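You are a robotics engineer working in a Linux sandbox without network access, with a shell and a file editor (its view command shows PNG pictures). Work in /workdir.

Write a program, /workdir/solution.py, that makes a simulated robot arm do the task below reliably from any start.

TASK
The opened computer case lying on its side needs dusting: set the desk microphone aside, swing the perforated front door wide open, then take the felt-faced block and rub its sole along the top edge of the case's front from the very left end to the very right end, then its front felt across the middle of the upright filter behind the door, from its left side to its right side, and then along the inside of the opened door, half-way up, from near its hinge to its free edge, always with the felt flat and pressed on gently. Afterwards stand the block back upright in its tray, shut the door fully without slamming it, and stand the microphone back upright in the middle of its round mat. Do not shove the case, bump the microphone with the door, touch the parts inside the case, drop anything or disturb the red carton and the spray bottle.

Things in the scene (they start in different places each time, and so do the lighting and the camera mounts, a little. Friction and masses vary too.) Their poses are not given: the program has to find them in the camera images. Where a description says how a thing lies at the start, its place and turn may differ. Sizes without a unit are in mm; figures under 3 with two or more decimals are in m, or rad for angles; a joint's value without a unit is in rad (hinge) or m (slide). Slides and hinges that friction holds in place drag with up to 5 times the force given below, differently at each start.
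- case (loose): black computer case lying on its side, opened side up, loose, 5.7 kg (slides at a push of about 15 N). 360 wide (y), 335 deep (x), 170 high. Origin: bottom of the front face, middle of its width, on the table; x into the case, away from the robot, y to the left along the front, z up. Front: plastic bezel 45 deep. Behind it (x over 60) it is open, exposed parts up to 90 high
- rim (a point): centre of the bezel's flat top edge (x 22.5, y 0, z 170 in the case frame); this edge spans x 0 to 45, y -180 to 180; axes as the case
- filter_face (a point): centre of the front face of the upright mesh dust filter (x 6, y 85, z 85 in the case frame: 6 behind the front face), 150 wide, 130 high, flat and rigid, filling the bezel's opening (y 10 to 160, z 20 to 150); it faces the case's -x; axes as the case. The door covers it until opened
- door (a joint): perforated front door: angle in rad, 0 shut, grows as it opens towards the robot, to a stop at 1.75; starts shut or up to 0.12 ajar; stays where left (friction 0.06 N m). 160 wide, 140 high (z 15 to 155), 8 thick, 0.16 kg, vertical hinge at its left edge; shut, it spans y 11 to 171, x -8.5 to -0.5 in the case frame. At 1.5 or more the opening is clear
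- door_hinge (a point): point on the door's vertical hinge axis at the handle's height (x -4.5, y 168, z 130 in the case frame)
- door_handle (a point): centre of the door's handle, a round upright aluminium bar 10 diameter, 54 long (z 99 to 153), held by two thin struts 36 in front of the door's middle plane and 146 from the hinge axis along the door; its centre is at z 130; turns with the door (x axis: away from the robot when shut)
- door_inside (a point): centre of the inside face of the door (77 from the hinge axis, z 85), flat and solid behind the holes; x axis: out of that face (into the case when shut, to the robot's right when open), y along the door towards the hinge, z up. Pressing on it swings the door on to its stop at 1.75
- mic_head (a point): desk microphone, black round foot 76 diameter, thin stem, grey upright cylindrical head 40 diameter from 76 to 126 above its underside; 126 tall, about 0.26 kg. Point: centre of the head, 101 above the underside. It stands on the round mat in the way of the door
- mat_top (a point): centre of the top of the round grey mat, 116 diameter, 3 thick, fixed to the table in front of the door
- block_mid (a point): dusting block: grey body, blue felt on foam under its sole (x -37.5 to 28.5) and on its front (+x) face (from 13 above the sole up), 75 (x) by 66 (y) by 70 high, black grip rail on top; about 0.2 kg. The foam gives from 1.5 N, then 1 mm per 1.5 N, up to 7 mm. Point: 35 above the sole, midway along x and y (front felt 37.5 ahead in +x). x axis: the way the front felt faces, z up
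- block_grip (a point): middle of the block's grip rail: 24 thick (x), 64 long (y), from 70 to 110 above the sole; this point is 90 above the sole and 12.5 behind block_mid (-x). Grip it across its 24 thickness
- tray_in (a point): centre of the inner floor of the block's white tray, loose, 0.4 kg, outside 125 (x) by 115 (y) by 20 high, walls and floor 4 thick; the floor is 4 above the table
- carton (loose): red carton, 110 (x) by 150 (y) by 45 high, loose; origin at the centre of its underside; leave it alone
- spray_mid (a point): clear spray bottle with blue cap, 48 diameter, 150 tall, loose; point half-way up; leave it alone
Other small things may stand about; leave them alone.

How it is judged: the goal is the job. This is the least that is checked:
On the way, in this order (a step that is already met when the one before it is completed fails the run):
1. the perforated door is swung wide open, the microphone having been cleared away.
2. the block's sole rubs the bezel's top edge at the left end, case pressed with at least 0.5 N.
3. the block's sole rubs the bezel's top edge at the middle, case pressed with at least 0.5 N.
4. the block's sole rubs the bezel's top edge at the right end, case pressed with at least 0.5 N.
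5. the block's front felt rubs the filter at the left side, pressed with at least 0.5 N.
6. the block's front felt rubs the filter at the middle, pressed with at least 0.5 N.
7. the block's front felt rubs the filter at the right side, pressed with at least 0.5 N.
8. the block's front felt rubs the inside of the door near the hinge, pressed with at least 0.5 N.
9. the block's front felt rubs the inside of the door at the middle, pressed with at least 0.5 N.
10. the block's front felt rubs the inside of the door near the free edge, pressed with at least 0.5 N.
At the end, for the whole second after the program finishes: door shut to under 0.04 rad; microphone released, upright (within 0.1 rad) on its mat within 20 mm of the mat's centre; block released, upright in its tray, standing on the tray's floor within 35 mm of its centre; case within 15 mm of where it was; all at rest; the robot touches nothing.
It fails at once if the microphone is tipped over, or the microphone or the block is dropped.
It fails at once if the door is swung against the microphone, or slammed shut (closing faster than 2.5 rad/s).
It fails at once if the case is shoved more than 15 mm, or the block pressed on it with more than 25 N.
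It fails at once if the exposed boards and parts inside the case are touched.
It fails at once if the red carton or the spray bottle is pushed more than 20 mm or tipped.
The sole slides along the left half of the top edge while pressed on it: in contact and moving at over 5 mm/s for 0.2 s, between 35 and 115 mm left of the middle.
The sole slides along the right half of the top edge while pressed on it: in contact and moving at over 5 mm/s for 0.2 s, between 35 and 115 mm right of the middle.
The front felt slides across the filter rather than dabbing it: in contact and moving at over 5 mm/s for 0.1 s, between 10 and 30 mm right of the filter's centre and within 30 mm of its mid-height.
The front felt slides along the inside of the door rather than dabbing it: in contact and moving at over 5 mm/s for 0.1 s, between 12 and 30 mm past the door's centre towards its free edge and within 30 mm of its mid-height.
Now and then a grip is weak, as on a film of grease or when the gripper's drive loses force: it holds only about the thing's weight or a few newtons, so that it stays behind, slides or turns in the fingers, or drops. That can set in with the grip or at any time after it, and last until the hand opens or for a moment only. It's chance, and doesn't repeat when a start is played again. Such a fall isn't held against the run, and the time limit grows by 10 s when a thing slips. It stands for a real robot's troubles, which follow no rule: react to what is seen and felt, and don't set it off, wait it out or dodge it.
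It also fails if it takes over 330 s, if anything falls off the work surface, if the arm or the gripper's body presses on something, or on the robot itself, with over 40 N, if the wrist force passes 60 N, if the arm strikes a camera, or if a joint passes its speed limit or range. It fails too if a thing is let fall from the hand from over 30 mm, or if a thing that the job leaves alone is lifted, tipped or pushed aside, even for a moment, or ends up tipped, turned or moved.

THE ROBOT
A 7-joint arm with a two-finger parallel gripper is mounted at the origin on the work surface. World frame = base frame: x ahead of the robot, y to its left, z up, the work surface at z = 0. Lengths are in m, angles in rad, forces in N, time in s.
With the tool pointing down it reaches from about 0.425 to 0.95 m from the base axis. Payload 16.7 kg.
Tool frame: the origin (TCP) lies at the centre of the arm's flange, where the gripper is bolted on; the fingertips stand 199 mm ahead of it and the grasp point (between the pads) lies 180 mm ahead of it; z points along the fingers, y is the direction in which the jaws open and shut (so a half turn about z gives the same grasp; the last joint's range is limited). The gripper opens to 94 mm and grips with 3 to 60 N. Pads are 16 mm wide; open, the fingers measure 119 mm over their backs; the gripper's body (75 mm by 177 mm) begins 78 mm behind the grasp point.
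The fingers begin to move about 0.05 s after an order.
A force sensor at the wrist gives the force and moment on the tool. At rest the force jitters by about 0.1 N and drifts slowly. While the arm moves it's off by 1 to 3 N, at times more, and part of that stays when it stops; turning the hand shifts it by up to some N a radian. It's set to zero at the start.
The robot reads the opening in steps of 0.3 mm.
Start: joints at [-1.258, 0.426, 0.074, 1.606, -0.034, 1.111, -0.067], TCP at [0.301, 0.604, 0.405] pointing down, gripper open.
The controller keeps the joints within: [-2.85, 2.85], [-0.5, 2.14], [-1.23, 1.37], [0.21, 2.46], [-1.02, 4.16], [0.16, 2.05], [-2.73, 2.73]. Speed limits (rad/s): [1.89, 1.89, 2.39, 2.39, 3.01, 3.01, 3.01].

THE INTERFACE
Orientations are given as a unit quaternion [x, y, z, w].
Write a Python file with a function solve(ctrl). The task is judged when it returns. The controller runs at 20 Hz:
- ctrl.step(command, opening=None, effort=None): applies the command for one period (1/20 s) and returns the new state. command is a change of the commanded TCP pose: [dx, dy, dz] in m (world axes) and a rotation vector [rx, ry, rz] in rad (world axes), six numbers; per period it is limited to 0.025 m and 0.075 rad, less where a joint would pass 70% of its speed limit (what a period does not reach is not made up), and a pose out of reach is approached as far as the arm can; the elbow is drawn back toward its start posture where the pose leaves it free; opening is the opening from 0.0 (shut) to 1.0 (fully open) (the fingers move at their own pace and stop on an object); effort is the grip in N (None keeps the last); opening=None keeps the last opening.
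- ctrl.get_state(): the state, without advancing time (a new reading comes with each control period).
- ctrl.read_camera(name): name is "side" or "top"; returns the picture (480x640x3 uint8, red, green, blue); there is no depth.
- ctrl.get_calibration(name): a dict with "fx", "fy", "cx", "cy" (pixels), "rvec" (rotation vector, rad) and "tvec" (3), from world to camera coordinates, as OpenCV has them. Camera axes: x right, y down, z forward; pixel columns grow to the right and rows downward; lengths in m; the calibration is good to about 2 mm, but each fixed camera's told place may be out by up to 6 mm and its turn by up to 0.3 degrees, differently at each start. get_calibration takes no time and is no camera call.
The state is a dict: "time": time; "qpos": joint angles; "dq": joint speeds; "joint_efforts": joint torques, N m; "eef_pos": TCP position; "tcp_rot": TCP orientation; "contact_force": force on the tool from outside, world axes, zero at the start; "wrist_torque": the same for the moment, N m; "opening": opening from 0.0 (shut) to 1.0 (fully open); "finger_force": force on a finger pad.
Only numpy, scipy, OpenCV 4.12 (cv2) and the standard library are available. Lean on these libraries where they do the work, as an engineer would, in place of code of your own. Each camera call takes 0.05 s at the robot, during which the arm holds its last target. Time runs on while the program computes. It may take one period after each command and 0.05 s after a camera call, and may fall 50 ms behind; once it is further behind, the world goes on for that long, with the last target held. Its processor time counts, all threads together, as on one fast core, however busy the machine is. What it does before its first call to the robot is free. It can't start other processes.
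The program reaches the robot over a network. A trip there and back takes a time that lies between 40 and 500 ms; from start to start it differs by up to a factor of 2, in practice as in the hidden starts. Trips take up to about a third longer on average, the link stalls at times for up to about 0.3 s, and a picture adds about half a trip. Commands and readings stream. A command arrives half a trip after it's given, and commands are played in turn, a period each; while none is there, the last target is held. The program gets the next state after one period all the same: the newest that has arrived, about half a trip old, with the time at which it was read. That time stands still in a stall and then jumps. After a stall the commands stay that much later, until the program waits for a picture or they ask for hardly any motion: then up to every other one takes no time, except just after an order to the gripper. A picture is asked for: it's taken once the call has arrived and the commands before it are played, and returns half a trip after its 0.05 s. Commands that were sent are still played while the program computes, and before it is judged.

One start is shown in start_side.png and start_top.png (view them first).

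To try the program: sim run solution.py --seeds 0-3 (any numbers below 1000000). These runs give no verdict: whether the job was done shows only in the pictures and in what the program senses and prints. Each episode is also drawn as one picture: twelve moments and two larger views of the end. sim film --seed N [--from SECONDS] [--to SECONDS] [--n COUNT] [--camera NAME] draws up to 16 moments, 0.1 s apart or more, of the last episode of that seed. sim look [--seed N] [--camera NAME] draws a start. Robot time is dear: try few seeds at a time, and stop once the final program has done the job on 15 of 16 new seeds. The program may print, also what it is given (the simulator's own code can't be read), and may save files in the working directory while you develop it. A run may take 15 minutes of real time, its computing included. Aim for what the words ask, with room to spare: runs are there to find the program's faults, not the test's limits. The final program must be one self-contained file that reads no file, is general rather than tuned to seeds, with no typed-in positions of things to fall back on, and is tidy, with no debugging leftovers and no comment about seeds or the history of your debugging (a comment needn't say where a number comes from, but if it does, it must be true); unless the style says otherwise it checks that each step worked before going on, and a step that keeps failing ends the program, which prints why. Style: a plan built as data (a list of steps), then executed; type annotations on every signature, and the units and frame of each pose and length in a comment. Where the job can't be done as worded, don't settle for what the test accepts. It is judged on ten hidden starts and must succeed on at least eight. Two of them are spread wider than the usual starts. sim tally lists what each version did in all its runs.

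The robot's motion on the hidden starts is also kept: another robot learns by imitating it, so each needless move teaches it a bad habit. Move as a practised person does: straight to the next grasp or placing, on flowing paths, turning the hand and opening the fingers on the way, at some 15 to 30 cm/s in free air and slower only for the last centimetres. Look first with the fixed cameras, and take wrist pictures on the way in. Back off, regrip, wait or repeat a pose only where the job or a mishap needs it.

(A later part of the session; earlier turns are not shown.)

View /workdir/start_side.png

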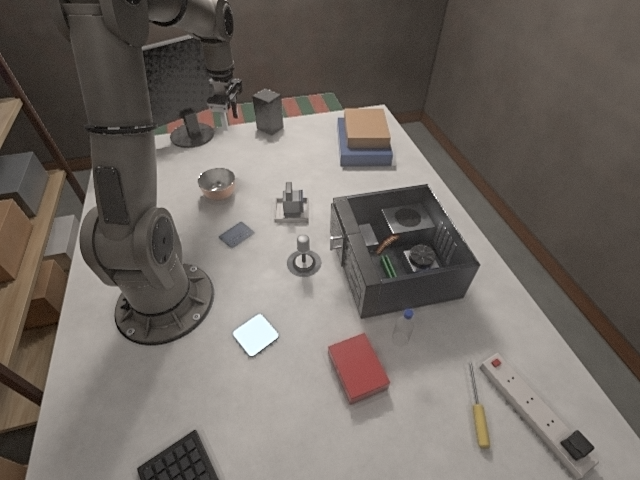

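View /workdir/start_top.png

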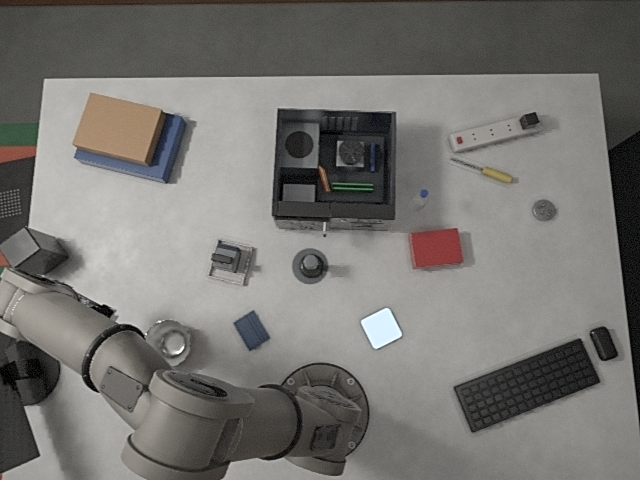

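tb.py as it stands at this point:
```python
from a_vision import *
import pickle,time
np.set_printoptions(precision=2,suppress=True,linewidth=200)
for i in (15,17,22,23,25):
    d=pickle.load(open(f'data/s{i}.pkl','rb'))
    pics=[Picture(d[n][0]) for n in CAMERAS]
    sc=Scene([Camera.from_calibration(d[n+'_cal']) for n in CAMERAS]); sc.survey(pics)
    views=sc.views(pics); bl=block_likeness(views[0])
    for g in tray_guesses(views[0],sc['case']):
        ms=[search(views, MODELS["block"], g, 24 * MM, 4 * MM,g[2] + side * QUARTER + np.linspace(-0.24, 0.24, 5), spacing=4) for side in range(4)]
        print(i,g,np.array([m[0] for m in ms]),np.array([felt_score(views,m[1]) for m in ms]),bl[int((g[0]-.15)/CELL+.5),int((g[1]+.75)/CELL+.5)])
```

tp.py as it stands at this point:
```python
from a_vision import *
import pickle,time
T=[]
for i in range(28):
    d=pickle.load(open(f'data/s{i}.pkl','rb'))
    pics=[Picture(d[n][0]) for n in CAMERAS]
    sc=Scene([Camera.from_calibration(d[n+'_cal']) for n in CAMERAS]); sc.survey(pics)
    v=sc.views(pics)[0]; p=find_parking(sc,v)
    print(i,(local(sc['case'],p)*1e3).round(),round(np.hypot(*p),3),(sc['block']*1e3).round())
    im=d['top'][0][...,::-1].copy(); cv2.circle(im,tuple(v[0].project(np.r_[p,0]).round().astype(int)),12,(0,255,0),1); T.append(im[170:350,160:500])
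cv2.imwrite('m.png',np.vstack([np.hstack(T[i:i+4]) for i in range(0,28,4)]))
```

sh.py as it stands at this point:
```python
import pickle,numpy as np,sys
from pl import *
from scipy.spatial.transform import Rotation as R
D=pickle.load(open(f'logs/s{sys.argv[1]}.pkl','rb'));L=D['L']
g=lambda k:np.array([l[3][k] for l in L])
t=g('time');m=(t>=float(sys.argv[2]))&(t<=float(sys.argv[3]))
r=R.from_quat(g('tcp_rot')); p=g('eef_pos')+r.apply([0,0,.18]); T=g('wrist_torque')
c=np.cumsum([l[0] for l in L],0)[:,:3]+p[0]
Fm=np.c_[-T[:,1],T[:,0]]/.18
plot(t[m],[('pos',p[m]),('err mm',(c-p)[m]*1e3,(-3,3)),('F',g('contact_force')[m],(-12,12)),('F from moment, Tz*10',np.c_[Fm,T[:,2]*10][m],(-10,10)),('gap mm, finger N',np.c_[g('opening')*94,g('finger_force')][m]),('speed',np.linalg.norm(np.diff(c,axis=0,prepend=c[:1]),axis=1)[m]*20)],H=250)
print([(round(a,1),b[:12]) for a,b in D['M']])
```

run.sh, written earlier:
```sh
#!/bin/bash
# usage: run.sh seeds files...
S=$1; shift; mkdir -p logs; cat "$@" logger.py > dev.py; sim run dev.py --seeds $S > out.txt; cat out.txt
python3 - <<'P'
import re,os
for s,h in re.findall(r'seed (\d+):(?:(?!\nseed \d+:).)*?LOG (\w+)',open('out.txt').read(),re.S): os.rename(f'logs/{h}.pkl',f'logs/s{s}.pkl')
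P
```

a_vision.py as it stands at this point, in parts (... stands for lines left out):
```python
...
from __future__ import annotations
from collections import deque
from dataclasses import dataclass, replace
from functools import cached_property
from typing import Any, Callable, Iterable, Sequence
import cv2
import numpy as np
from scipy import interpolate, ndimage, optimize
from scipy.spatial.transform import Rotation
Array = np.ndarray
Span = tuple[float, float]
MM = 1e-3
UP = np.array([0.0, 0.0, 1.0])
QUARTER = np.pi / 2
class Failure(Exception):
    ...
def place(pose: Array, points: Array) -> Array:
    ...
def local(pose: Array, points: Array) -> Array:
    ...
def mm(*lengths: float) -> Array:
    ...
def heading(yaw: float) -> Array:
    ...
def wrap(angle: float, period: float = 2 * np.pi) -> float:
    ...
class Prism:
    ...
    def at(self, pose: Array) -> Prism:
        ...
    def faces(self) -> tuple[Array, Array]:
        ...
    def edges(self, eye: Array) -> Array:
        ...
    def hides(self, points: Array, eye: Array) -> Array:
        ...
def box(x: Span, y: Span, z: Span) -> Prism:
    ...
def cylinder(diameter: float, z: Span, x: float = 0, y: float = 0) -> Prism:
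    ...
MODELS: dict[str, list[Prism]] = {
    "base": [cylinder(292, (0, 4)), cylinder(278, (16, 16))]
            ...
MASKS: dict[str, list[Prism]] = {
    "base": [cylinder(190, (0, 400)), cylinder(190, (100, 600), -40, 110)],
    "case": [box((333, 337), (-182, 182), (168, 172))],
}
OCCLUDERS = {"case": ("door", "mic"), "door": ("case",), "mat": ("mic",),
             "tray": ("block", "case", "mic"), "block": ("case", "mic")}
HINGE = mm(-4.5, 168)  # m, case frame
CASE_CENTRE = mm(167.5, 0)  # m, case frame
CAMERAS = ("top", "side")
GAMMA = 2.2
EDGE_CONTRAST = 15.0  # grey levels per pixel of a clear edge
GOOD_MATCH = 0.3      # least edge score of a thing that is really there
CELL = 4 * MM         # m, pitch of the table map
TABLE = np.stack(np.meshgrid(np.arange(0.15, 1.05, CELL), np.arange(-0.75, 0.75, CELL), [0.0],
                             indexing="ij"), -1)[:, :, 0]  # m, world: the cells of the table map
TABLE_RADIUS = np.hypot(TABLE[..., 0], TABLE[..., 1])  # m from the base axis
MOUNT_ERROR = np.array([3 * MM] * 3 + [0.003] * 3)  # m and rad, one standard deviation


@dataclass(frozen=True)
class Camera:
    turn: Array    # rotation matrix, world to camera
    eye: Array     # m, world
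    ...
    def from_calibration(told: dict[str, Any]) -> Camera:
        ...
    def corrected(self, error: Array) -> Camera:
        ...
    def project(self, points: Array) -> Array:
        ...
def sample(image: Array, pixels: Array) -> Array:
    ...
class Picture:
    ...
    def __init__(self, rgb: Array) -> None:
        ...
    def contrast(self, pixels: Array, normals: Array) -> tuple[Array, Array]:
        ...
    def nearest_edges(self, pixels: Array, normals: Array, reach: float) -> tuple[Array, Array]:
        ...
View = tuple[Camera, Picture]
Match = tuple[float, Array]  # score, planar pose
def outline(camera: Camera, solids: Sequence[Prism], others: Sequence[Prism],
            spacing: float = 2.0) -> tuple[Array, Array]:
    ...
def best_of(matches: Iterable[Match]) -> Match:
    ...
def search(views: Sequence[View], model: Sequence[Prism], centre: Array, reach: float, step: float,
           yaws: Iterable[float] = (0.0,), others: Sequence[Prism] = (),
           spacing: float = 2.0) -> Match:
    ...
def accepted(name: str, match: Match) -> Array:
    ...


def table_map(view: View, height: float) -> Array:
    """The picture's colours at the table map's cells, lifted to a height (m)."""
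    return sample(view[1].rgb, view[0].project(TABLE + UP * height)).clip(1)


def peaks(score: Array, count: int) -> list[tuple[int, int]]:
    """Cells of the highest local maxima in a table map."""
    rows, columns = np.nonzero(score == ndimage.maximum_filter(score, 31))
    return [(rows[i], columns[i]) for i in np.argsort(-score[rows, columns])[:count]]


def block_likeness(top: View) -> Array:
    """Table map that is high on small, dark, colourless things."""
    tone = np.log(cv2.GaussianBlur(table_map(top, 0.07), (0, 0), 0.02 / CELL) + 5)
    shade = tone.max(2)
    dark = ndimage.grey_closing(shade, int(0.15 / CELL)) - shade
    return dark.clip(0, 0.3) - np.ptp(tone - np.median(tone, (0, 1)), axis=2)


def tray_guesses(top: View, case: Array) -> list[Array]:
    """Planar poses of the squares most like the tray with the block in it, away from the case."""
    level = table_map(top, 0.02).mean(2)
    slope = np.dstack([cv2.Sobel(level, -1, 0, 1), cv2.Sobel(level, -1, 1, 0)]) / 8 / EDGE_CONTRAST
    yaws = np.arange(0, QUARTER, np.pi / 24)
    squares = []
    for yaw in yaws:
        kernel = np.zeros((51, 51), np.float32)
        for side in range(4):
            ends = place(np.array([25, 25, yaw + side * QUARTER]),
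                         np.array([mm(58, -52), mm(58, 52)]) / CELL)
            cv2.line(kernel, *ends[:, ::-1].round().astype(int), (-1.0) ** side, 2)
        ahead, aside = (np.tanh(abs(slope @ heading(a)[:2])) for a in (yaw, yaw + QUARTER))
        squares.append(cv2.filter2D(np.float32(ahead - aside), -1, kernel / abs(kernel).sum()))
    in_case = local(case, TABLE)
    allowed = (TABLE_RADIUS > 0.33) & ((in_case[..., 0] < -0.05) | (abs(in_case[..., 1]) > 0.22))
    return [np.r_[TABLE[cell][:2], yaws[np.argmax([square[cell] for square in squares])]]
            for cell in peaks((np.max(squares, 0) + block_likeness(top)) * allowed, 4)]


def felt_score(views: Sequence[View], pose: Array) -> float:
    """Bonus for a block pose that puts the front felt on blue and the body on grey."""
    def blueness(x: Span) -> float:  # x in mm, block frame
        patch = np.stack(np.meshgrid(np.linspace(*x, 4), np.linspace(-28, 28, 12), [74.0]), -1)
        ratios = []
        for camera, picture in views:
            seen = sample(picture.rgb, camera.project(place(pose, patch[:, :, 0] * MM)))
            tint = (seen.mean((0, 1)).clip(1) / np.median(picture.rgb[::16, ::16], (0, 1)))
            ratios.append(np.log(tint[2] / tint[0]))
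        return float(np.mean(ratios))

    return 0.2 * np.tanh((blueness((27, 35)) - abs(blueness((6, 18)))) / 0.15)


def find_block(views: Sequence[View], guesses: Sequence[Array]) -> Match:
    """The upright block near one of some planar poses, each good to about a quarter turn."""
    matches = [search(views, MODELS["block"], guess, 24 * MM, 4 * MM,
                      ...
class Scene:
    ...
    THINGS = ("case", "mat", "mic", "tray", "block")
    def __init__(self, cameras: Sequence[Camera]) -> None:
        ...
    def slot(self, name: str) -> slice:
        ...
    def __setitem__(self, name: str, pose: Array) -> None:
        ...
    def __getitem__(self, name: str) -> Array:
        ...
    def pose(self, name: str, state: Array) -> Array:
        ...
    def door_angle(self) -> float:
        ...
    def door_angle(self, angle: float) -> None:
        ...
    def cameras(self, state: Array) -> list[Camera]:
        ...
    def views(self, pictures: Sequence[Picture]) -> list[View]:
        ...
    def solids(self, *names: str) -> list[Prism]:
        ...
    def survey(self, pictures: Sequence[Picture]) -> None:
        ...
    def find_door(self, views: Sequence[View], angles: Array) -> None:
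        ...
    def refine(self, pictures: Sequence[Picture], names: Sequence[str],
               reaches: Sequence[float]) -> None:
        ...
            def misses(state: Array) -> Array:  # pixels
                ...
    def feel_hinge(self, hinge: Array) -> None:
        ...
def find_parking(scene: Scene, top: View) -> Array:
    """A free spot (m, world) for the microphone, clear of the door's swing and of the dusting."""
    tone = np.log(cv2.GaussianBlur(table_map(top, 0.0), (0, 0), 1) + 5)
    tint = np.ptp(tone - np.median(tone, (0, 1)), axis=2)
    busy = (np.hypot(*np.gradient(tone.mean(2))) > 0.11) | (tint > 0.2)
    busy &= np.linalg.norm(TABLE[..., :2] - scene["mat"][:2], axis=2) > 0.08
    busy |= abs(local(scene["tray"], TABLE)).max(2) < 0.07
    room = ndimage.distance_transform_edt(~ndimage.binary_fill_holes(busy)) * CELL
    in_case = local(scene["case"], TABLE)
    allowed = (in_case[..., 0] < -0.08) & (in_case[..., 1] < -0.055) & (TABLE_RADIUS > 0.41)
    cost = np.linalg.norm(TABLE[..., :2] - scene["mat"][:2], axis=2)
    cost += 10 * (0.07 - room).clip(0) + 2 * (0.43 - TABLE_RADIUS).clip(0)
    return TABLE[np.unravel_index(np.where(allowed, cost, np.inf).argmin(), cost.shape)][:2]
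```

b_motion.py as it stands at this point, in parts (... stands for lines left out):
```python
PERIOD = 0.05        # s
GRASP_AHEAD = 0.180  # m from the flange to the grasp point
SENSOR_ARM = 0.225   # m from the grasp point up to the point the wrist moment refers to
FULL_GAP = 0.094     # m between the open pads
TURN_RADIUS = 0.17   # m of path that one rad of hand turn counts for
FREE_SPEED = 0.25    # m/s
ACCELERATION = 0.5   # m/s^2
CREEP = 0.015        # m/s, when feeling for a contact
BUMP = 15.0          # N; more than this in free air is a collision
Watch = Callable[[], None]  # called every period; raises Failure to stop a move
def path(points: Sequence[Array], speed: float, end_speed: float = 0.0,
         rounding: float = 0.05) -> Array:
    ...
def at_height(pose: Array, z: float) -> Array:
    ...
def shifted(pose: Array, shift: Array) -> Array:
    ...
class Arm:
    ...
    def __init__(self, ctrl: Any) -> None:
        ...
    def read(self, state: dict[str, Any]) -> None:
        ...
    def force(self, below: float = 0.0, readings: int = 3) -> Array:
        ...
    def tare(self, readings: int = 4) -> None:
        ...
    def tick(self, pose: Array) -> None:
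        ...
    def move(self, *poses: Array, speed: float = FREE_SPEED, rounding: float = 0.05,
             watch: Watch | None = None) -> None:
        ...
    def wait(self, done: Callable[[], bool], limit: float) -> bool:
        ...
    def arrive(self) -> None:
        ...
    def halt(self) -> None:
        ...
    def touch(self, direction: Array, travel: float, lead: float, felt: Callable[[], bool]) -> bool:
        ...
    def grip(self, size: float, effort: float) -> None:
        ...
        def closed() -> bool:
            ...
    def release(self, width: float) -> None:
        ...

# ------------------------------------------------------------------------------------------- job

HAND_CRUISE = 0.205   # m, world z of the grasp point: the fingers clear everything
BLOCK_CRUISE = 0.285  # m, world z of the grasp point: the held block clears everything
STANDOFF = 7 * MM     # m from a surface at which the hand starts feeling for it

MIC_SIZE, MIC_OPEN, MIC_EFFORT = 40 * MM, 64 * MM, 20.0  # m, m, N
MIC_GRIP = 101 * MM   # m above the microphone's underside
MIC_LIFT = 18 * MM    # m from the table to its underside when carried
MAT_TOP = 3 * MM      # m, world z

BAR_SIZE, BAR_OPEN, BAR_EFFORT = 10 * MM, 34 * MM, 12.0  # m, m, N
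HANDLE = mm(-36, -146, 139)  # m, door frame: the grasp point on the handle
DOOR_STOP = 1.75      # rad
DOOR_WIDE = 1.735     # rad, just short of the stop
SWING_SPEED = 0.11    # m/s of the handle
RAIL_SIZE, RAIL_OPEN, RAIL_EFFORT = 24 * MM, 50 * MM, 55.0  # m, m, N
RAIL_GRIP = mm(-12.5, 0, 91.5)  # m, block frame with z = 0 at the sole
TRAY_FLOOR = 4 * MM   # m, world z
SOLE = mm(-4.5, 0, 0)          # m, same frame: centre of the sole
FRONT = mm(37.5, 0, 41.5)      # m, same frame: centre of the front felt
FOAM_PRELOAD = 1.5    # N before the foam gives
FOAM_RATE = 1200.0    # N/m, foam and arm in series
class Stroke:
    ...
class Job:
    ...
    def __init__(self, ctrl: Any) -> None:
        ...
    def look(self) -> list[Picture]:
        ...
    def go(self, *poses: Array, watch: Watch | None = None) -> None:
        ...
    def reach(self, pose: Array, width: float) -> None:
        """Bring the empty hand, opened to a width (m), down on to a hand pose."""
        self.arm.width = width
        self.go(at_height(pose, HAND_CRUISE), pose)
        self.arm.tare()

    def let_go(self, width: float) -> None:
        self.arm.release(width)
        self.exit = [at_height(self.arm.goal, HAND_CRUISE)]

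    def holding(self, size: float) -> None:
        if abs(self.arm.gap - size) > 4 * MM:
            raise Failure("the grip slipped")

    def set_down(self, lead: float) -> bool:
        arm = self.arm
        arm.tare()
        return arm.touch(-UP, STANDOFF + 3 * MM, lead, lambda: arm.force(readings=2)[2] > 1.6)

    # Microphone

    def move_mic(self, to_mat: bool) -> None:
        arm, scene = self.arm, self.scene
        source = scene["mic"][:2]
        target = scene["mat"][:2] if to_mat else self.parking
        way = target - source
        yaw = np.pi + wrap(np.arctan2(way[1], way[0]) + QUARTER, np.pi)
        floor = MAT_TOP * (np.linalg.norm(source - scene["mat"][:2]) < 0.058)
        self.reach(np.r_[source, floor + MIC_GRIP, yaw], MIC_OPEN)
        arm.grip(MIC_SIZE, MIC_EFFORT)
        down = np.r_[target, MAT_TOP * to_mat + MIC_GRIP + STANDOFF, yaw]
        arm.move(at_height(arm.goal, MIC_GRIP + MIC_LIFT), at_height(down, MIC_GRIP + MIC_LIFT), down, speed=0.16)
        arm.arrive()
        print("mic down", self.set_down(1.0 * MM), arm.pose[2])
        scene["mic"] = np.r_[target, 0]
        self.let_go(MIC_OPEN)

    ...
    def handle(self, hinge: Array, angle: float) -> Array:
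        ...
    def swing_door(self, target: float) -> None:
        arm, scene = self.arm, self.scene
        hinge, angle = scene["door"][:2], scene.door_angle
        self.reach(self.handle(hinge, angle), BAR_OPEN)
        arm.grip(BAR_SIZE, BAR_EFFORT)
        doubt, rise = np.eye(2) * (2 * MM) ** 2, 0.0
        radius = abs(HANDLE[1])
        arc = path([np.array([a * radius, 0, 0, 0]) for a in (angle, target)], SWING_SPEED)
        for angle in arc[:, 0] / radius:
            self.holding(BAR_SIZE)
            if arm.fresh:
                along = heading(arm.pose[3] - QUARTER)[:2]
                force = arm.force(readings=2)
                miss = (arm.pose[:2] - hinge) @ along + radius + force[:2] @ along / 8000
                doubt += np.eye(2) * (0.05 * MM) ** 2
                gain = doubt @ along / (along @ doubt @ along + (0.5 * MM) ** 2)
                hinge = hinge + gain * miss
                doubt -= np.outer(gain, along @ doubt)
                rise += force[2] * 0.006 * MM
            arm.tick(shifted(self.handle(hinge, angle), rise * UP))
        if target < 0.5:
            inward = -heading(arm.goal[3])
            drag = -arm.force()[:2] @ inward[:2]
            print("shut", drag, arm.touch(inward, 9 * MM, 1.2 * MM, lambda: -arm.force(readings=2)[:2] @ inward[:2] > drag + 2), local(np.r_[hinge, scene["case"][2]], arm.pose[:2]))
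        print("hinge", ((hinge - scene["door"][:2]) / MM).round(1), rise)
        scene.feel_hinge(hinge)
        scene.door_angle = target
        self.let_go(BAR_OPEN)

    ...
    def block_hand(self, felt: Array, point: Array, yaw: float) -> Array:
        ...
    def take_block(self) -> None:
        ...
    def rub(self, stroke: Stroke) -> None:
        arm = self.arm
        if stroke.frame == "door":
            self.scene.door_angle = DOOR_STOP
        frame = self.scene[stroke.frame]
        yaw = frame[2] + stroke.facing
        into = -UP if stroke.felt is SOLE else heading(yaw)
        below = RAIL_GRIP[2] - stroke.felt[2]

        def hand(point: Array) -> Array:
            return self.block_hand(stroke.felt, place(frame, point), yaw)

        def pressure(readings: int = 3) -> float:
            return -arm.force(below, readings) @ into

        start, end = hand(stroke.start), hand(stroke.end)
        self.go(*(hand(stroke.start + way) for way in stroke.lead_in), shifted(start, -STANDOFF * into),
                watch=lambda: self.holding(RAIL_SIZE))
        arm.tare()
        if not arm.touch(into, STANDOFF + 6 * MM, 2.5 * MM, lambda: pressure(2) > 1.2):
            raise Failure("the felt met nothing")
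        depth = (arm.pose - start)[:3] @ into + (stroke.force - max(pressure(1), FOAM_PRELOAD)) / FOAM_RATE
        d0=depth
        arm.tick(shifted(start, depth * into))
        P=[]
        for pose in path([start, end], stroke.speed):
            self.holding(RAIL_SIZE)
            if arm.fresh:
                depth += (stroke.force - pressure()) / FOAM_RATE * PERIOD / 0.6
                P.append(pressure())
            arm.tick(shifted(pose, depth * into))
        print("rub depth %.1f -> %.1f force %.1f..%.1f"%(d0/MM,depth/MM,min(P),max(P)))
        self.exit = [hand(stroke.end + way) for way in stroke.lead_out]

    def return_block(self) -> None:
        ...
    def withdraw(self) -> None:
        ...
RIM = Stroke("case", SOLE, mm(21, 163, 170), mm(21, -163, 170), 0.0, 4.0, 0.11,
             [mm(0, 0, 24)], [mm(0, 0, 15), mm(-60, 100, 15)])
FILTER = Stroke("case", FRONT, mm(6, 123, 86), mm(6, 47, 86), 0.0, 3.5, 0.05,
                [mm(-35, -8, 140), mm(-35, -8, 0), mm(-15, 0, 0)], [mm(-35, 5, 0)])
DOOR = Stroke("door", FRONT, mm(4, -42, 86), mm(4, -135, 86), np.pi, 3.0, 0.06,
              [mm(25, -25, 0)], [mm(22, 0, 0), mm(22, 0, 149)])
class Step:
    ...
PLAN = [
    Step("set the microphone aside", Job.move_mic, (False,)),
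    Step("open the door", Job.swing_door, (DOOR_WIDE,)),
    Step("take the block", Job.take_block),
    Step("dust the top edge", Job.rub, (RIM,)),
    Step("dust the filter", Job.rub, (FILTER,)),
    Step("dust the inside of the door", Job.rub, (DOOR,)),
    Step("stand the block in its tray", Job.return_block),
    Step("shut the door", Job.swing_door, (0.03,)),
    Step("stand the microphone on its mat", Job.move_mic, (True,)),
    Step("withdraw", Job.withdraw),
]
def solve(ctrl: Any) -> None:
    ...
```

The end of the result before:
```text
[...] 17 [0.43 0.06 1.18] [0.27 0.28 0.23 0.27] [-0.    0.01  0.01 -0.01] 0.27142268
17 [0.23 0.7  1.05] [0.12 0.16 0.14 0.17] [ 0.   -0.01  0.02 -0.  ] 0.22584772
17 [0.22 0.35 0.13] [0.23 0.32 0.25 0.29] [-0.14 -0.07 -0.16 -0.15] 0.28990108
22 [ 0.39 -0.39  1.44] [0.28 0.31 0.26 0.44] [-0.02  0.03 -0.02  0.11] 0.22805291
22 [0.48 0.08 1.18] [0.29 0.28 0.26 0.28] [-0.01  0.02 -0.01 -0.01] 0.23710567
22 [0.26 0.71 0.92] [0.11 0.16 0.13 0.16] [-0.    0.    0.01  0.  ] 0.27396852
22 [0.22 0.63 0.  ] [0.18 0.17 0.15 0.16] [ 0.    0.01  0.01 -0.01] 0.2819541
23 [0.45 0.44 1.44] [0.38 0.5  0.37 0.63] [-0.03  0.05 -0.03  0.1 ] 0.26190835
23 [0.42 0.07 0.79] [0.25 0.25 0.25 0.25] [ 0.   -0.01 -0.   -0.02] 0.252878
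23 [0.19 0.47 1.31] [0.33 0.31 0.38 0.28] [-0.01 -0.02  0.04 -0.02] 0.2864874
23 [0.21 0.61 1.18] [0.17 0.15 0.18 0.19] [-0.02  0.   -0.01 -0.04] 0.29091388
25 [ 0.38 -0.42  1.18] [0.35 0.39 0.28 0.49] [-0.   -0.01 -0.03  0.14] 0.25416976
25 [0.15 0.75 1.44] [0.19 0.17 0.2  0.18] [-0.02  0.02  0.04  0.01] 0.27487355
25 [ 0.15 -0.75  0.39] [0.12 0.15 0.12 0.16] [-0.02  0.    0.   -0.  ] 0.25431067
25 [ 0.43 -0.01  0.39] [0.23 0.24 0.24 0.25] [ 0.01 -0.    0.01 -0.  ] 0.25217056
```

```bash
cd /workdir; python3 - <<'E'
s=open('a_vision.py').read()
s=s.replace('''    tone = np.log(cv2.GaussianBlur(table_map(top, 0.07), (0, 0), 0.02 / CELL) + 5)
    shade = tone.max(2)
    dark = ndimage.grey_closing(shade, int(0.15 / CELL)) - shade
    return dark.clip(0, 0.3) - np.ptp(tone - np.median(tone, (0, 1)), axis=2)
''','''    shade, tint = (cv2.GaussianBlur(layer, (0, 0), 0.02 / CELL) for layer in shade_and_tint(top, 0.07))
    dark = ndimage.grey_closing(shade, int(0.15 / CELL)) - shade
    return dark.clip(0, 0.3) - tint
''')
s=s.replace('''def peaks(''','''def shade_and_tint(view: View, height: float) -> tuple[Array, Array]:
    """Table maps at a height (m) of log brightness and of how far the hue is from the table's."""
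    tone = np.log(cv2.GaussianBlur(table_map(view, height), (0, 0), 1) + 5)
    return tone.max(2), np.ptp(tone - np.median(tone, (0, 1)), axis=2)


def peaks(''')
s=s.replace('''    tone = np.log(cv2.GaussianBlur(table_map(top, 0.0), (0, 0), 1) + 5)
    tint = np.ptp(tone - np.median(tone, (0, 1)), axis=2)
    busy = (np.hypot(*np.gradient(tone.mean(2))) > 0.11)''','''    shade, tint = shade_and_tint(top, 0.0)
    busy = (np.hypot(*np.gradient(shade)) > 0.11)''')
s=s.replace('''    return 0.2 * np.tanh((blueness((27, 35)) - abs(blueness((6, 18)))) / 0.15)''','''    flanks = max(abs(blueness((6, 18))), abs(blueness((50, 60))))
    return 0.2 * np.tanh((blueness((27, 35)) - flanks) / 0.15)''').replace("on blue and the body on grey","on blue, with grey on both sides")
s=s.replace("allowed = (TABLE_RADIUS > 0.33) & ((in_case[..., 0] < -0.05) | (abs(in_case[..., 1]) > 0.22))","allowed = IN_REACH & ((in_case[..., 0] < -0.05) | (abs(in_case[..., 1]) > 0.22))")
s=s.replace("MOUNT_ERROR = ","IN_REACH = (TABLE_RADIUS > 0.33) & (TABLE_RADIUS < 0.95)\nMOUNT_ERROR = ",1)
open('a_vision.py','w').write(s)
s=open('b_motion.py').read()
s=s.replace('''        self.arm.width = width
        self.go(at_height(pose, HAND_CRUISE), pose)
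        self.arm.tare()
''','''        arm = self.arm

        def shape_hand() -> None:
            if arm.goal[2] > HAND_CRUISE - 25 * MM:
                arm.width = width

        self.go(at_height(pose, HAND_CRUISE), pose, watch=shape_hand)
        arm.tare()
''')
open('b_motion.py','w').write(s)
E
python3 tb.py;OMP_NUM_THREADS=1 python3 tp.py | tr '\n' ';'; ./run.sh 0-1 a_vision.py b_motion.py;  python3 sh.py 1 0 27; cp p.png p1.png;  python3 sh.py 1 27 70
```

View /workdir/p1.png

View /workdir/p.png

```text
15 [ 0.42 -0.44  1.44] [0.28 0.32 0.28 0.45] [ 0.    0.02 -0.    0.13] 0.2803395
15 [0.43 0.07 1.18] [0.29 0.27 0.25 0.24] [-0.    0.01 -0.02 -0.  ] 0.27836165
15 [ 0.15 -0.75  0.52] [0.12 0.14 0.12 0.17] [-0.  0. -0.  0.] 0.2704817
15 [0.15 0.75 1.31] [0.17 0.16 0.22 0.16] [-0.02  0.01  0.03 -0.  ] 0.2289755
17 [ 0.47 -0.42  1.31] [0.24 0.3  0.24 0.41] [-0.04  0.02 -0.01  0.14] 0.26638818
17 [0.43 0.06 1.18] [0.27 0.28 0.23 0.27] [-0.    0.01  0.01 -0.01] 0.27443954
17 [0.22 0.35 0.13] [0.23 0.32 0.25 0.29] [-0.14 -0.07 -0.16 -0.15] 0.28477383
17 [ 0.15 -0.75  0.39] [0.11 0.13 0.11 0.17] [-0.02  0.   -0.    0.  ] 0.2676999
22 [ 0.39 -0.39  1.44] [0.28 0.31 0.26 0.44] [-0.02  0.03 -0.02  0.11] 0.22799274
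22 [0.48 0.08 1.18] [0.29 0.28 0.26 0.28] [-0.01  0.02 -0.01 -0.01] 0.23870334
22 [0.26 0.71 0.92] [0.11 0.16 0.13 0.16] [-0.    0.    0.   -0.05] 0.271599
22 [0.2  0.63 1.44] [0.19 0.13 0.17 0.13] [ 0. -0. -0. -0.] 0.27832922
23 [0.45 0.44 1.44] [0.38 0.5  0.37 0.63] [-0.03  0.03 -0.03  0.1 ] 0.25896332
23 [0.42 0.07 0.79] [0.25 0.25 0.25 0.25] [ 0.   -0.01 -0.   -0.02] 0.25172025
23 [0.18 0.45 1.05] [0.31 0.34 0.34 0.3 ] [-0.01 -0.04  0.02 -0.  ] 0.27232364
23 [0.27 0.7  1.05] [0.15 0.18 0.15 0.18] [-0.    0.   -0.   -0.03] 0.27912408
25 [ 0.38 -0.42  1.18] [0.35 0.39 0.28 0.49] [-0.   -0.01 -0.03  0.14] 0.2508365
25 [0.15 0.75 1.44] [0.19 0.17 0.2  0.18] [-0.02  0.    0.   -0.01] 0.27789986
25 [ 0.15 -0.75  0.39] [0.12 0.15 0.12 0.16] [-0.02  0.    0.   -0.  ] 0.25073943
25 [ 0.44 -0.01  1.31] [0.28 0.28 0.27 0.25] [ 0.01  0.   -0.    0.01] 0.22563413
0 [-97. -56.] 0.502 [ 452.  416. -254.];1 [-92. -58.] 0.432 [ 406. -489.  -26.];2 [-107.  -56.] 0.485 [482. 502. 243.];3 [-121.  -56.] 0.445 [ 430. -368.  324.];4 [-110.  -56.] 0.506 [ 413. -323.   63.];5 [-116.  -57.] 0.493 [538. 356. -57.];6 [-112.  -58.] 0.483 [391. 468. 355.];7 [-105.  -58.] 0.448 [ 357. -376. -175.];8 [-96. -55.] 0.491 [ 343. -297.  -14.];9 [-86. -55.] 0.447 [403. 383. 396.];10 [-112.  -55.] 0.481 [ 428. -402.  310.];11 [-103.  -55.] 0.478 [ 405. -300.   50.];12 [-83. -55.] 0.425 [430. 519. 215.];13 [-104.  -55.] 0.487 [521. 378.  76.];14 [-92. -55.] 0.45 [ 439. -333.  165.];15 [-111.  -58.] 0.438 [ 429. -437.  -84.];16 [-121.  -55.] 0.447 [392. 470. 406.];17 [-115.  -57.] 0.442 [ 457. -412. -201.];18 [-111.  -55.] 0.452 [ 416. -421. -301.];19 [-122.  -55.] 0.464 [ 444. -464.  231.];20 [-118.  -56.] 0.433 [457. 347. 509.];21 [-100.  -56.] 0.511 [393. 306. 133.];22 [-115.  -58.] 0.489 [ 381. -389.  -94.];23 [-94. -56.] 0.432 [ 469.  442. -135.];24 [-91. -57.] 0.43 [ 404.  351. -272.];25 [-137.  -55.] 0.448 [ 382. -419. -375.];26 [-116.  -55.] 0.474 [ 448. -379.   72.];27 [-111.  -57.] 0.476 [ 524.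  300. -375.];seed 0: ran (52.91 s, 0.82 s of it while the program computed)
  peaks (forces smoothed over 0.04 s; joint_speed as a share of its limit): {'wrist_N': 25.91, 'joint_speed': 0.47}
  printed:
    7.3 mic down True 0.10110408817427502
    12.6 hinge [-1.3  0.5] 0.000622930206340602
    22.1 rub depth 1.1 -> 0.6 force 2.4..4.8
    28.1 rub depth 1.4 -> 1.3 force 2.7..4.3
    33.4 rub depth 1.3 -> 0.8 force 2.4..3.7
    38.0 block down True 0.0950971559888413
    44.3 shut 1.085908086547632 True [-0.03845063 -0.14560172]
    44.3 hinge [0.  0.4] 0.00031238500179469686
    49.9 mic down True 0.10408038046022039
    LOG d2adeb
seed 1: ran (60.47 s, 1.33 s of it while the program computed)
  peaks (forces smoothed over 0.04 s; joint_speed as a share of its limit): {'wrist_N': 30.31, 'joint_speed': 0.43}
  printed:
    7.3 mic down True 0.1011106311844952
    12.6 hinge [ 0.1 -0.2] 0.0002848731735346956
    26.7 rub depth -2.6 -> -2.3 force 2.9..5.0
    32.0 rub depth 1.5 -> 1.3 force 2.7..3.9
    36.5 rub depth 0.1 -> 1.2 force 1.8..3.7
    42.2 block down True 0.09883928157719499
    52.1 shut 1.4069546366298493 True [-0.03578678 -0.14568406]
    52.1 hinge [0.2 0.4] 0.0002365324529113564
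    57.7 mic down True 0.10411449661824562
    LOG be9eec
seed 0 drawn, picture: /workdir/pics/film_36_0.png
seed 1 drawn, picture: /workdir/pics/film_36_1.png
2 run
[(7.3, 'mic down Tru'), (12.6, 'hinge [ 0.1 '), (26.7, 'rub depth -2'), (32.0, 'rub depth 1.'), (36.5, 'rub depth 0.'), (42.2, 'block down T'), (52.1, 'shut 1.40695'), (52.1, 'hinge [0.2 0'), (57.7, 'mic down Tru')]
[(7.3, 'mic down Tru'), (12.6, 'hinge [ 0.1 '), (26.7, 'rub depth -2'), (32.0, 'rub depth 1.'), (36.5, 'rub depth 0.'), (42.2, 'block down T'), (52.1, 'shut 1.40695'), (52.1, 'hinge [0.2 0'), (57.7, 'mic down Tru')]
```

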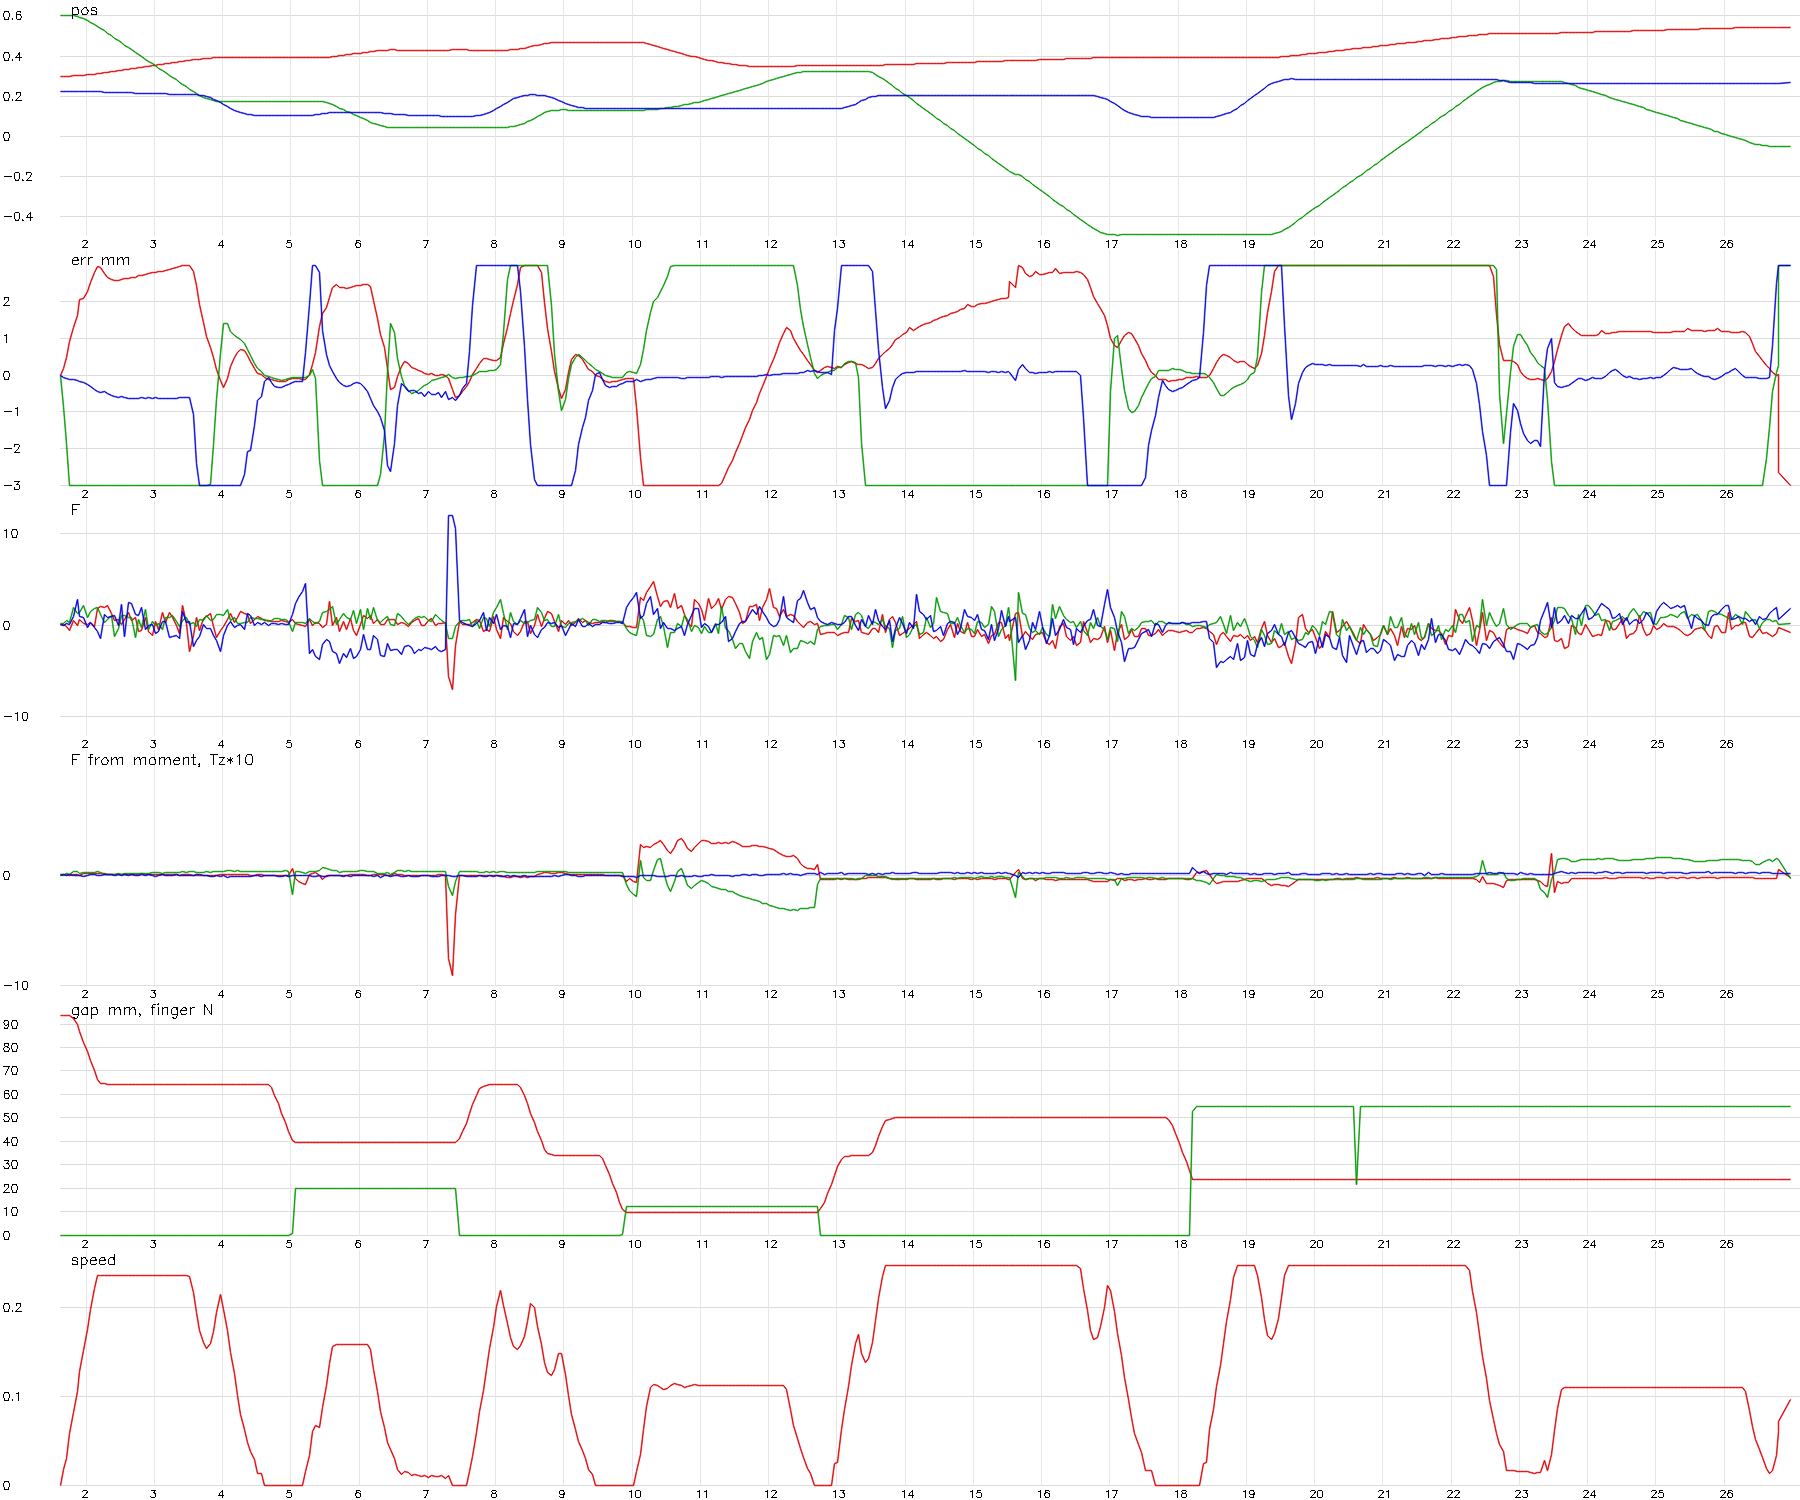

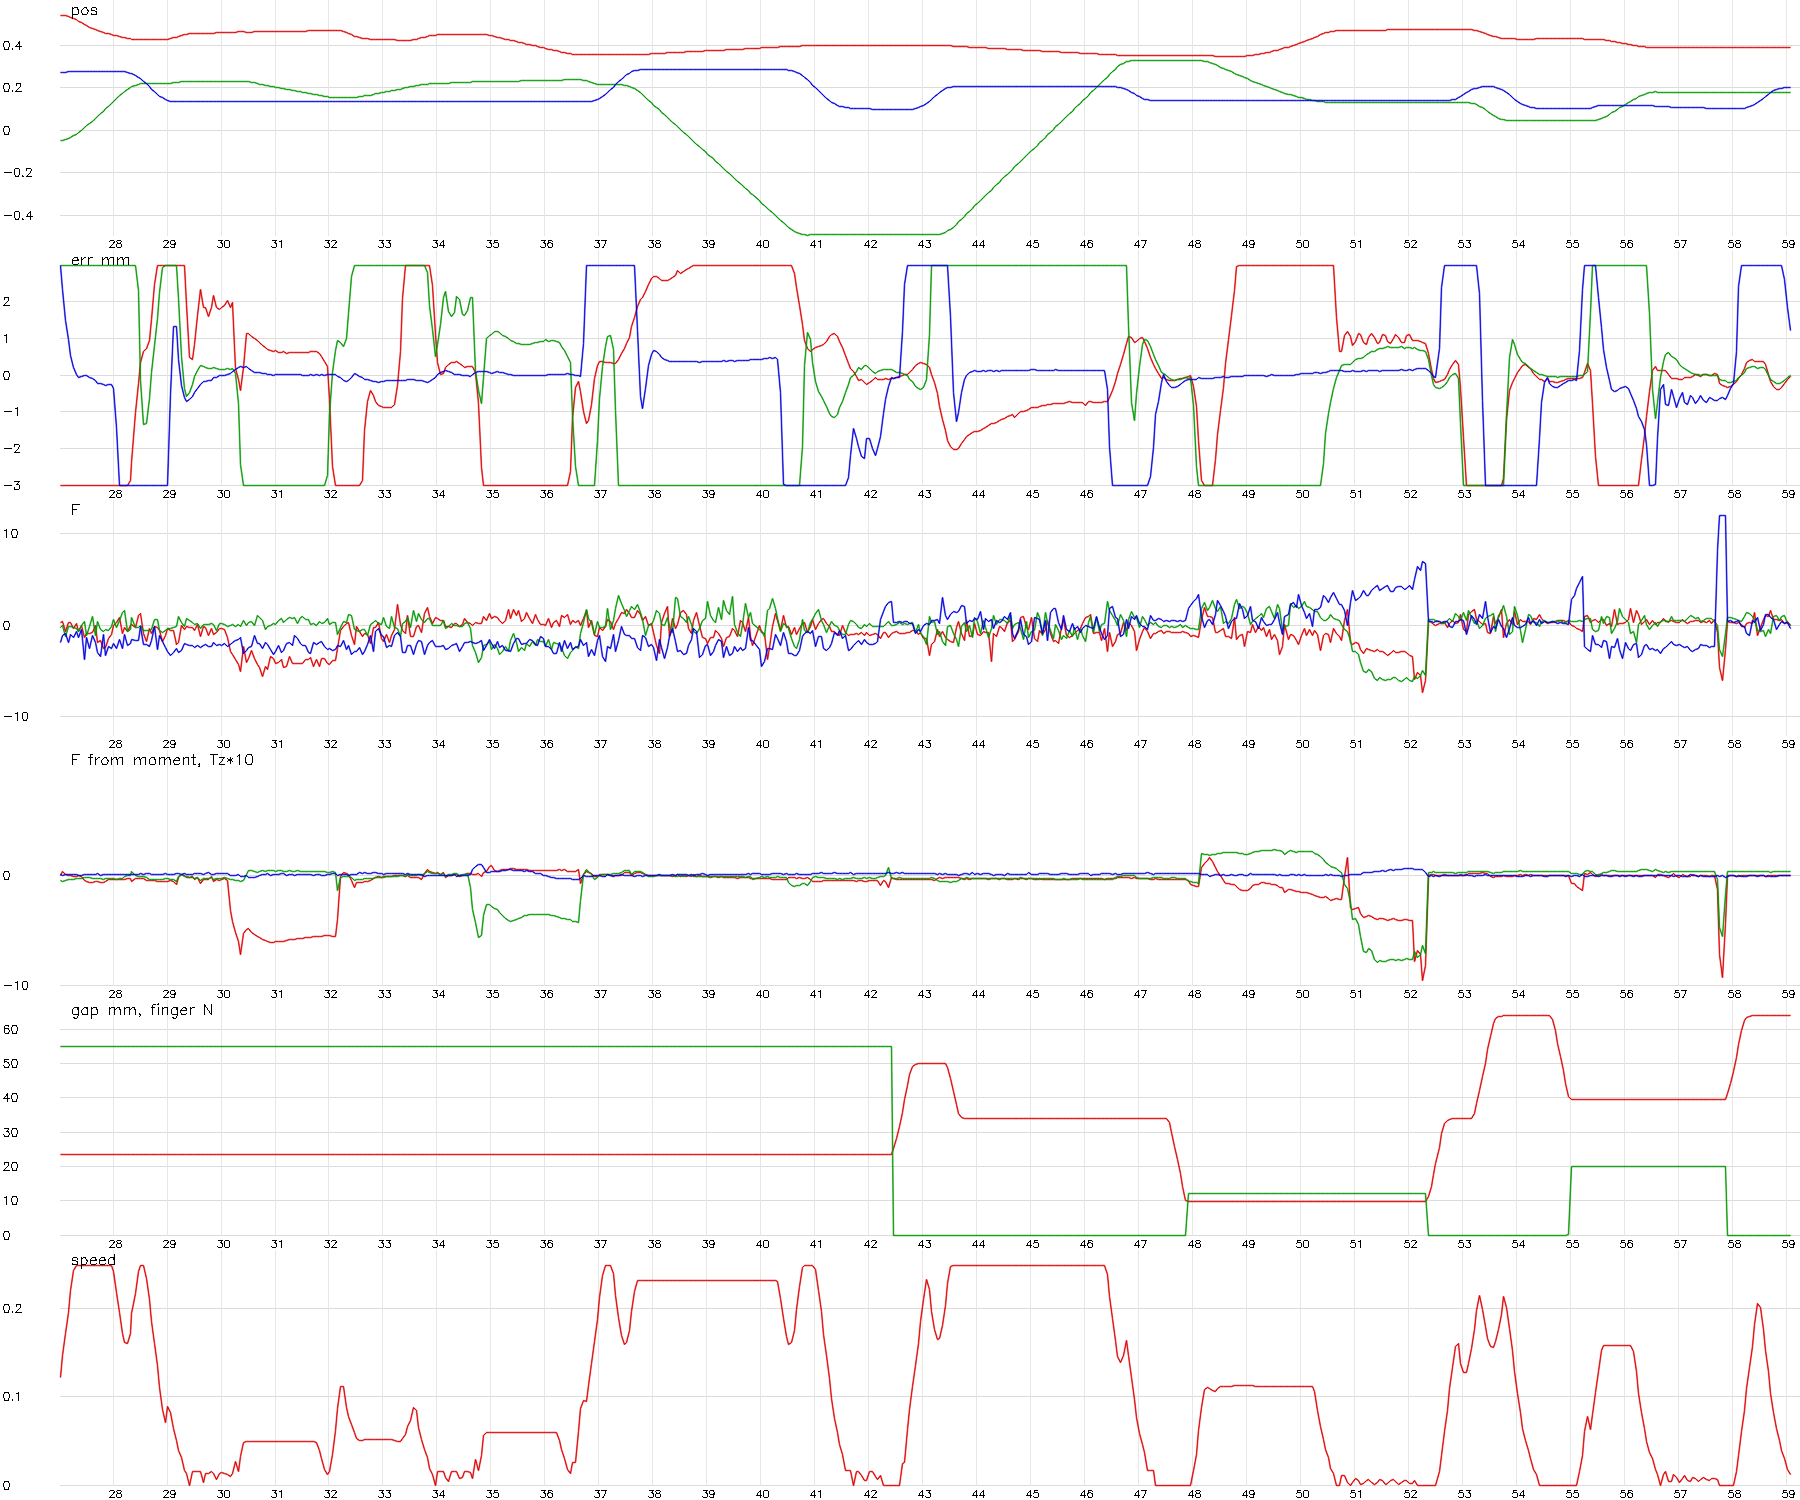

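```bash
cd /workdir; python3 - <<'E'
s=open('b_motion.py').read()
s=s.replace('''            inward = -heading(arm.goal[3])
''','''            inward = np.cross(UP, np.r_[arm.goal[:2] - hinge, 0])
            inward /= np.linalg.norm(inward)
''').replace("def set_down(self, lead: float)","def set_down(self, lead: float)").replace("MIC_GRIP + STANDOFF","MIC_GRIP + 3 * MM").replace("self.set_down(1.0 * MM)","self.set_down(0.6 * MM)").replace("64 * MM, 20.0","64 * MM, 15.0")
open('b_motion.py','w').write(s)
E
cat > ev.py <<'E'
import pickle,numpy as np,sys
from scipy.spatial.transform import Rotation as R
for s in sys.argv[1:]:
    D=pickle.load(open(f'logs/s{s}.pkl','rb'));L=D['L']
    g=lambda k:np.array([l[3][k] for l in L])
    t=g('time');ff=g('finger_force');gap=g('opening')*94;ef=np.array([l[2] or 0 for l in L]);op=np.array([l[1] if l[1] is not None else 1 for l in L])
    from scipy import ndimage
    lab,n=ndimage.label(op==0); out=[]
    for k in range(1,n+1):
        i=np.nonzero(lab==k)[0]; j=i[ff[i]>0]
        if not len(j): out.append(f'{t[i[0]]:.1f} none');continue
        j=np.arange(j[0]+2,i[-1])
        if not len(j): continue
        w=j[ff[j]<.85*ef[j]]
        if len(w) or np.ptp(gap[j])>1.5: out.append(f'grip {t[j[0]]:.1f}-{t[j[-1]]:.1f} eff {ef[j[0]]} gap {gap[j].min():.1f}..{gap[j].max():.1f}'+(f' weak {t[w[0]]:.1f}-{t[w[-1]]:.1f} n={len(w)} ff {ff[w].min():.1f} med {np.median(ff[w]):.1f}' if len(w) else ''))
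    print(s,out)
E
./run.sh 2-9 a_vision.py b_motion.py | grep -v '^ *File\|^ *[~^]\|drawn\|printed\|LOG'; python3 ev.py 2 3 4 5 6 7 8 9
```

```text
seed 2: ran (54.63 s, 1.11 s of it while the program computed)
  peaks (forces smoothed over 0.04 s; joint_speed as a share of its limit): {'wrist_N': 10.19, 'joint_speed': 0.42}
    7.2 mic down True 0.10207743525851246
    12.4 hinge [-1.  -0.3] 0.0004255831365845702
    22.9 rub depth -5.3 -> 0.8 force -0.6..5.3
    28.5 rub depth 1.0 -> 0.8 force 2.2..3.8
    33.8 rub depth 1.7 -> 1.0 force 2.3..4.2
    38.1 block down True 0.1028878246028613
    46.8 shut -0.1274663055983787 True [-0.03573926 -0.14629799]
    46.8 hinge [-0.1  0.6] 0.00010958448019636924
    51.8 mic down True 0.10659016446891112
seed 3: ran (8.58 s, 1.19 s of it while the program computed)
  peaks (forces smoothed over 0.04 s; joint_speed as a share of its limit): {'wrist_N': 28.21, 'joint_speed': 0.26}
    Traceback (most recent call last):
    program.Failure: the hand bumped into something
    
seed 4: ran (62.01 s, 1.32 s of it while the program computed)
  peaks (forces smoothed over 0.04 s; joint_speed as a share of its limit): {'wrist_N': 13.17, 'joint_speed': 0.42}
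    8.8 mic down True 0.10104009639253683
    14.4 hinge [-0.8  0.4] 0.0002845050136492974
    27.4 rub depth 0.9 -> 1.0 force 2.5..5.7
    32.6 rub depth 1.7 -> 1.7 force 2.5..3.8
    37.5 rub depth 0.3 -> 0.7 force 2.3..3.6
    43.1 block down True 0.09483290045971185
    52.5 shut 1.505655089589908 True [-0.03579207 -0.14626523]
    52.5 hinge [0.1 0.3] 0.00015199438877924973
    58.8 mic down True 0.10398882237600923
seed 5: ran (52.27 s, 1.27 s of it while the program computed)
  peaks (forces smoothed over 0.04 s; joint_speed as a share of its limit): {'wrist_N': 14.6, 'joint_speed': 0.46}
    8.2 mic down True 0.10110520266547862
    13.7 hinge [-0.6 -0.2] 0.0003127753881835143
    23.0 rub depth -4.3 -> 0.2 force 0.6..4.8
    28.1 rub depth 1.4 -> 1.3 force 2.7..3.8
    32.4 rub depth 0.5 -> 0.8 force 1.9..3.2
    36.4 block down True 0.10277469139023424
    44.5 shut 0.38933340629315977 True [-0.03565638 -0.14629211]
    44.5 hinge [0.2 0.5] 0.00032015882478774723
    49.4 mic down True 0.1066034246126823
seed 6: ran (54.68 s, 1.17 s of it while the program computed)
  peaks (forces smoothed over 0.04 s; joint_speed as a share of its limit): {'wrist_N': 14.73, 'joint_speed': 0.42}
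    7.2 mic down True 0.10347076547379408
    12.5 hinge [ 0.3 -0.6] 0.0002805245376861937
    22.9 rub depth -5.6 -> -4.9 force 1.7..5.4
    28.6 rub depth 1.2 -> 0.9 force 2.1..3.8
    33.6 rub depth 0.5 -> 1.4 force 1.6..3.1
    38.0 block down True 0.10168370546938446
    46.1 shut 1.1120755614575746 True [-0.0359763  -0.14620745]
    46.1 hinge [-0.   0.4] 0.00020354634727850931
    51.7 mic down True 0.10408889714726283
seed 7: ran (62.5 s, 0.84 s of it while the program computed)
  peaks (forces smoothed over 0.04 s; joint_speed as a share of its limit): {'wrist_N': 14.1, 'joint_speed': 0.42}
    7.4 mic down True 0.1010652641762679
    13.0 hinge [ 0.8 -0.5] 0.0006649336224445515
    27.0 rub depth -4.9 -> 0.2 force 0.6..5.7
    32.8 rub depth 1.3 -> 0.9 force 2.7..3.9
    37.9 rub depth -0.1 -> 1.3 force 1.6..3.1
    44.4 block down True 0.09507569662541801
    54.6 shut 0.776776671960071 True [-0.03616041 -0.14614969]
    54.6 hinge [0.5 0.1] 7.043347862271307e-05
    59.4 mic down True 0.10669489068985907
seed 8: ran (10.18 s, 1.38 s of it while the program computed)
  peaks (forces smoothed over 0.04 s; joint_speed as a share of its limit): {'wrist_N': 29.21, 'joint_speed': 0.29}
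    Traceback (most recent call last):
    program.Failure: the arm did not reach its pose
    
seed 9: ran (50.93 s, 1.25 s of it while the program computed)
  peaks (forces smoothed over 0.04 s; joint_speed as a share of its limit): {'wrist_N': 16.91, 'joint_speed': 0.46}
    7.5 mic down True 0.1011306227934988
    12.8 hinge [-0.2 -0.9] 0.0002336428259862679
    21.6 rub depth -4.1 -> 0.8 force 0.2..4.4
    27.2 rub depth 1.5 -> 1.3 force 2.8..3.8
    32.0 rub depth 0.2 -> 1.3 force 0.3..3.5
    36.2 block down True 0.09672717494352615
    43.1 shut 1.5338756278145245 True [-0.03581398 -0.1463445 ]
    43.1 hinge [0.1 0.6] 0.0001997899615999429
    48.1 mic down True 0.10408972565932392
8 run
2 []
3 []
4 []
5 []
6 ['grip 16.3-37.9 eff 55.0 gap 23.5..23.9 weak 16.4-27.2 n=217 ff 28.5 med 28.5']
7 []
8 []
9 ['grip 15.7-36.2 eff 55.0 gap 23.5..23.9 weak 15.8-36.2 n=408 ff 45.9 med 45.9']
```

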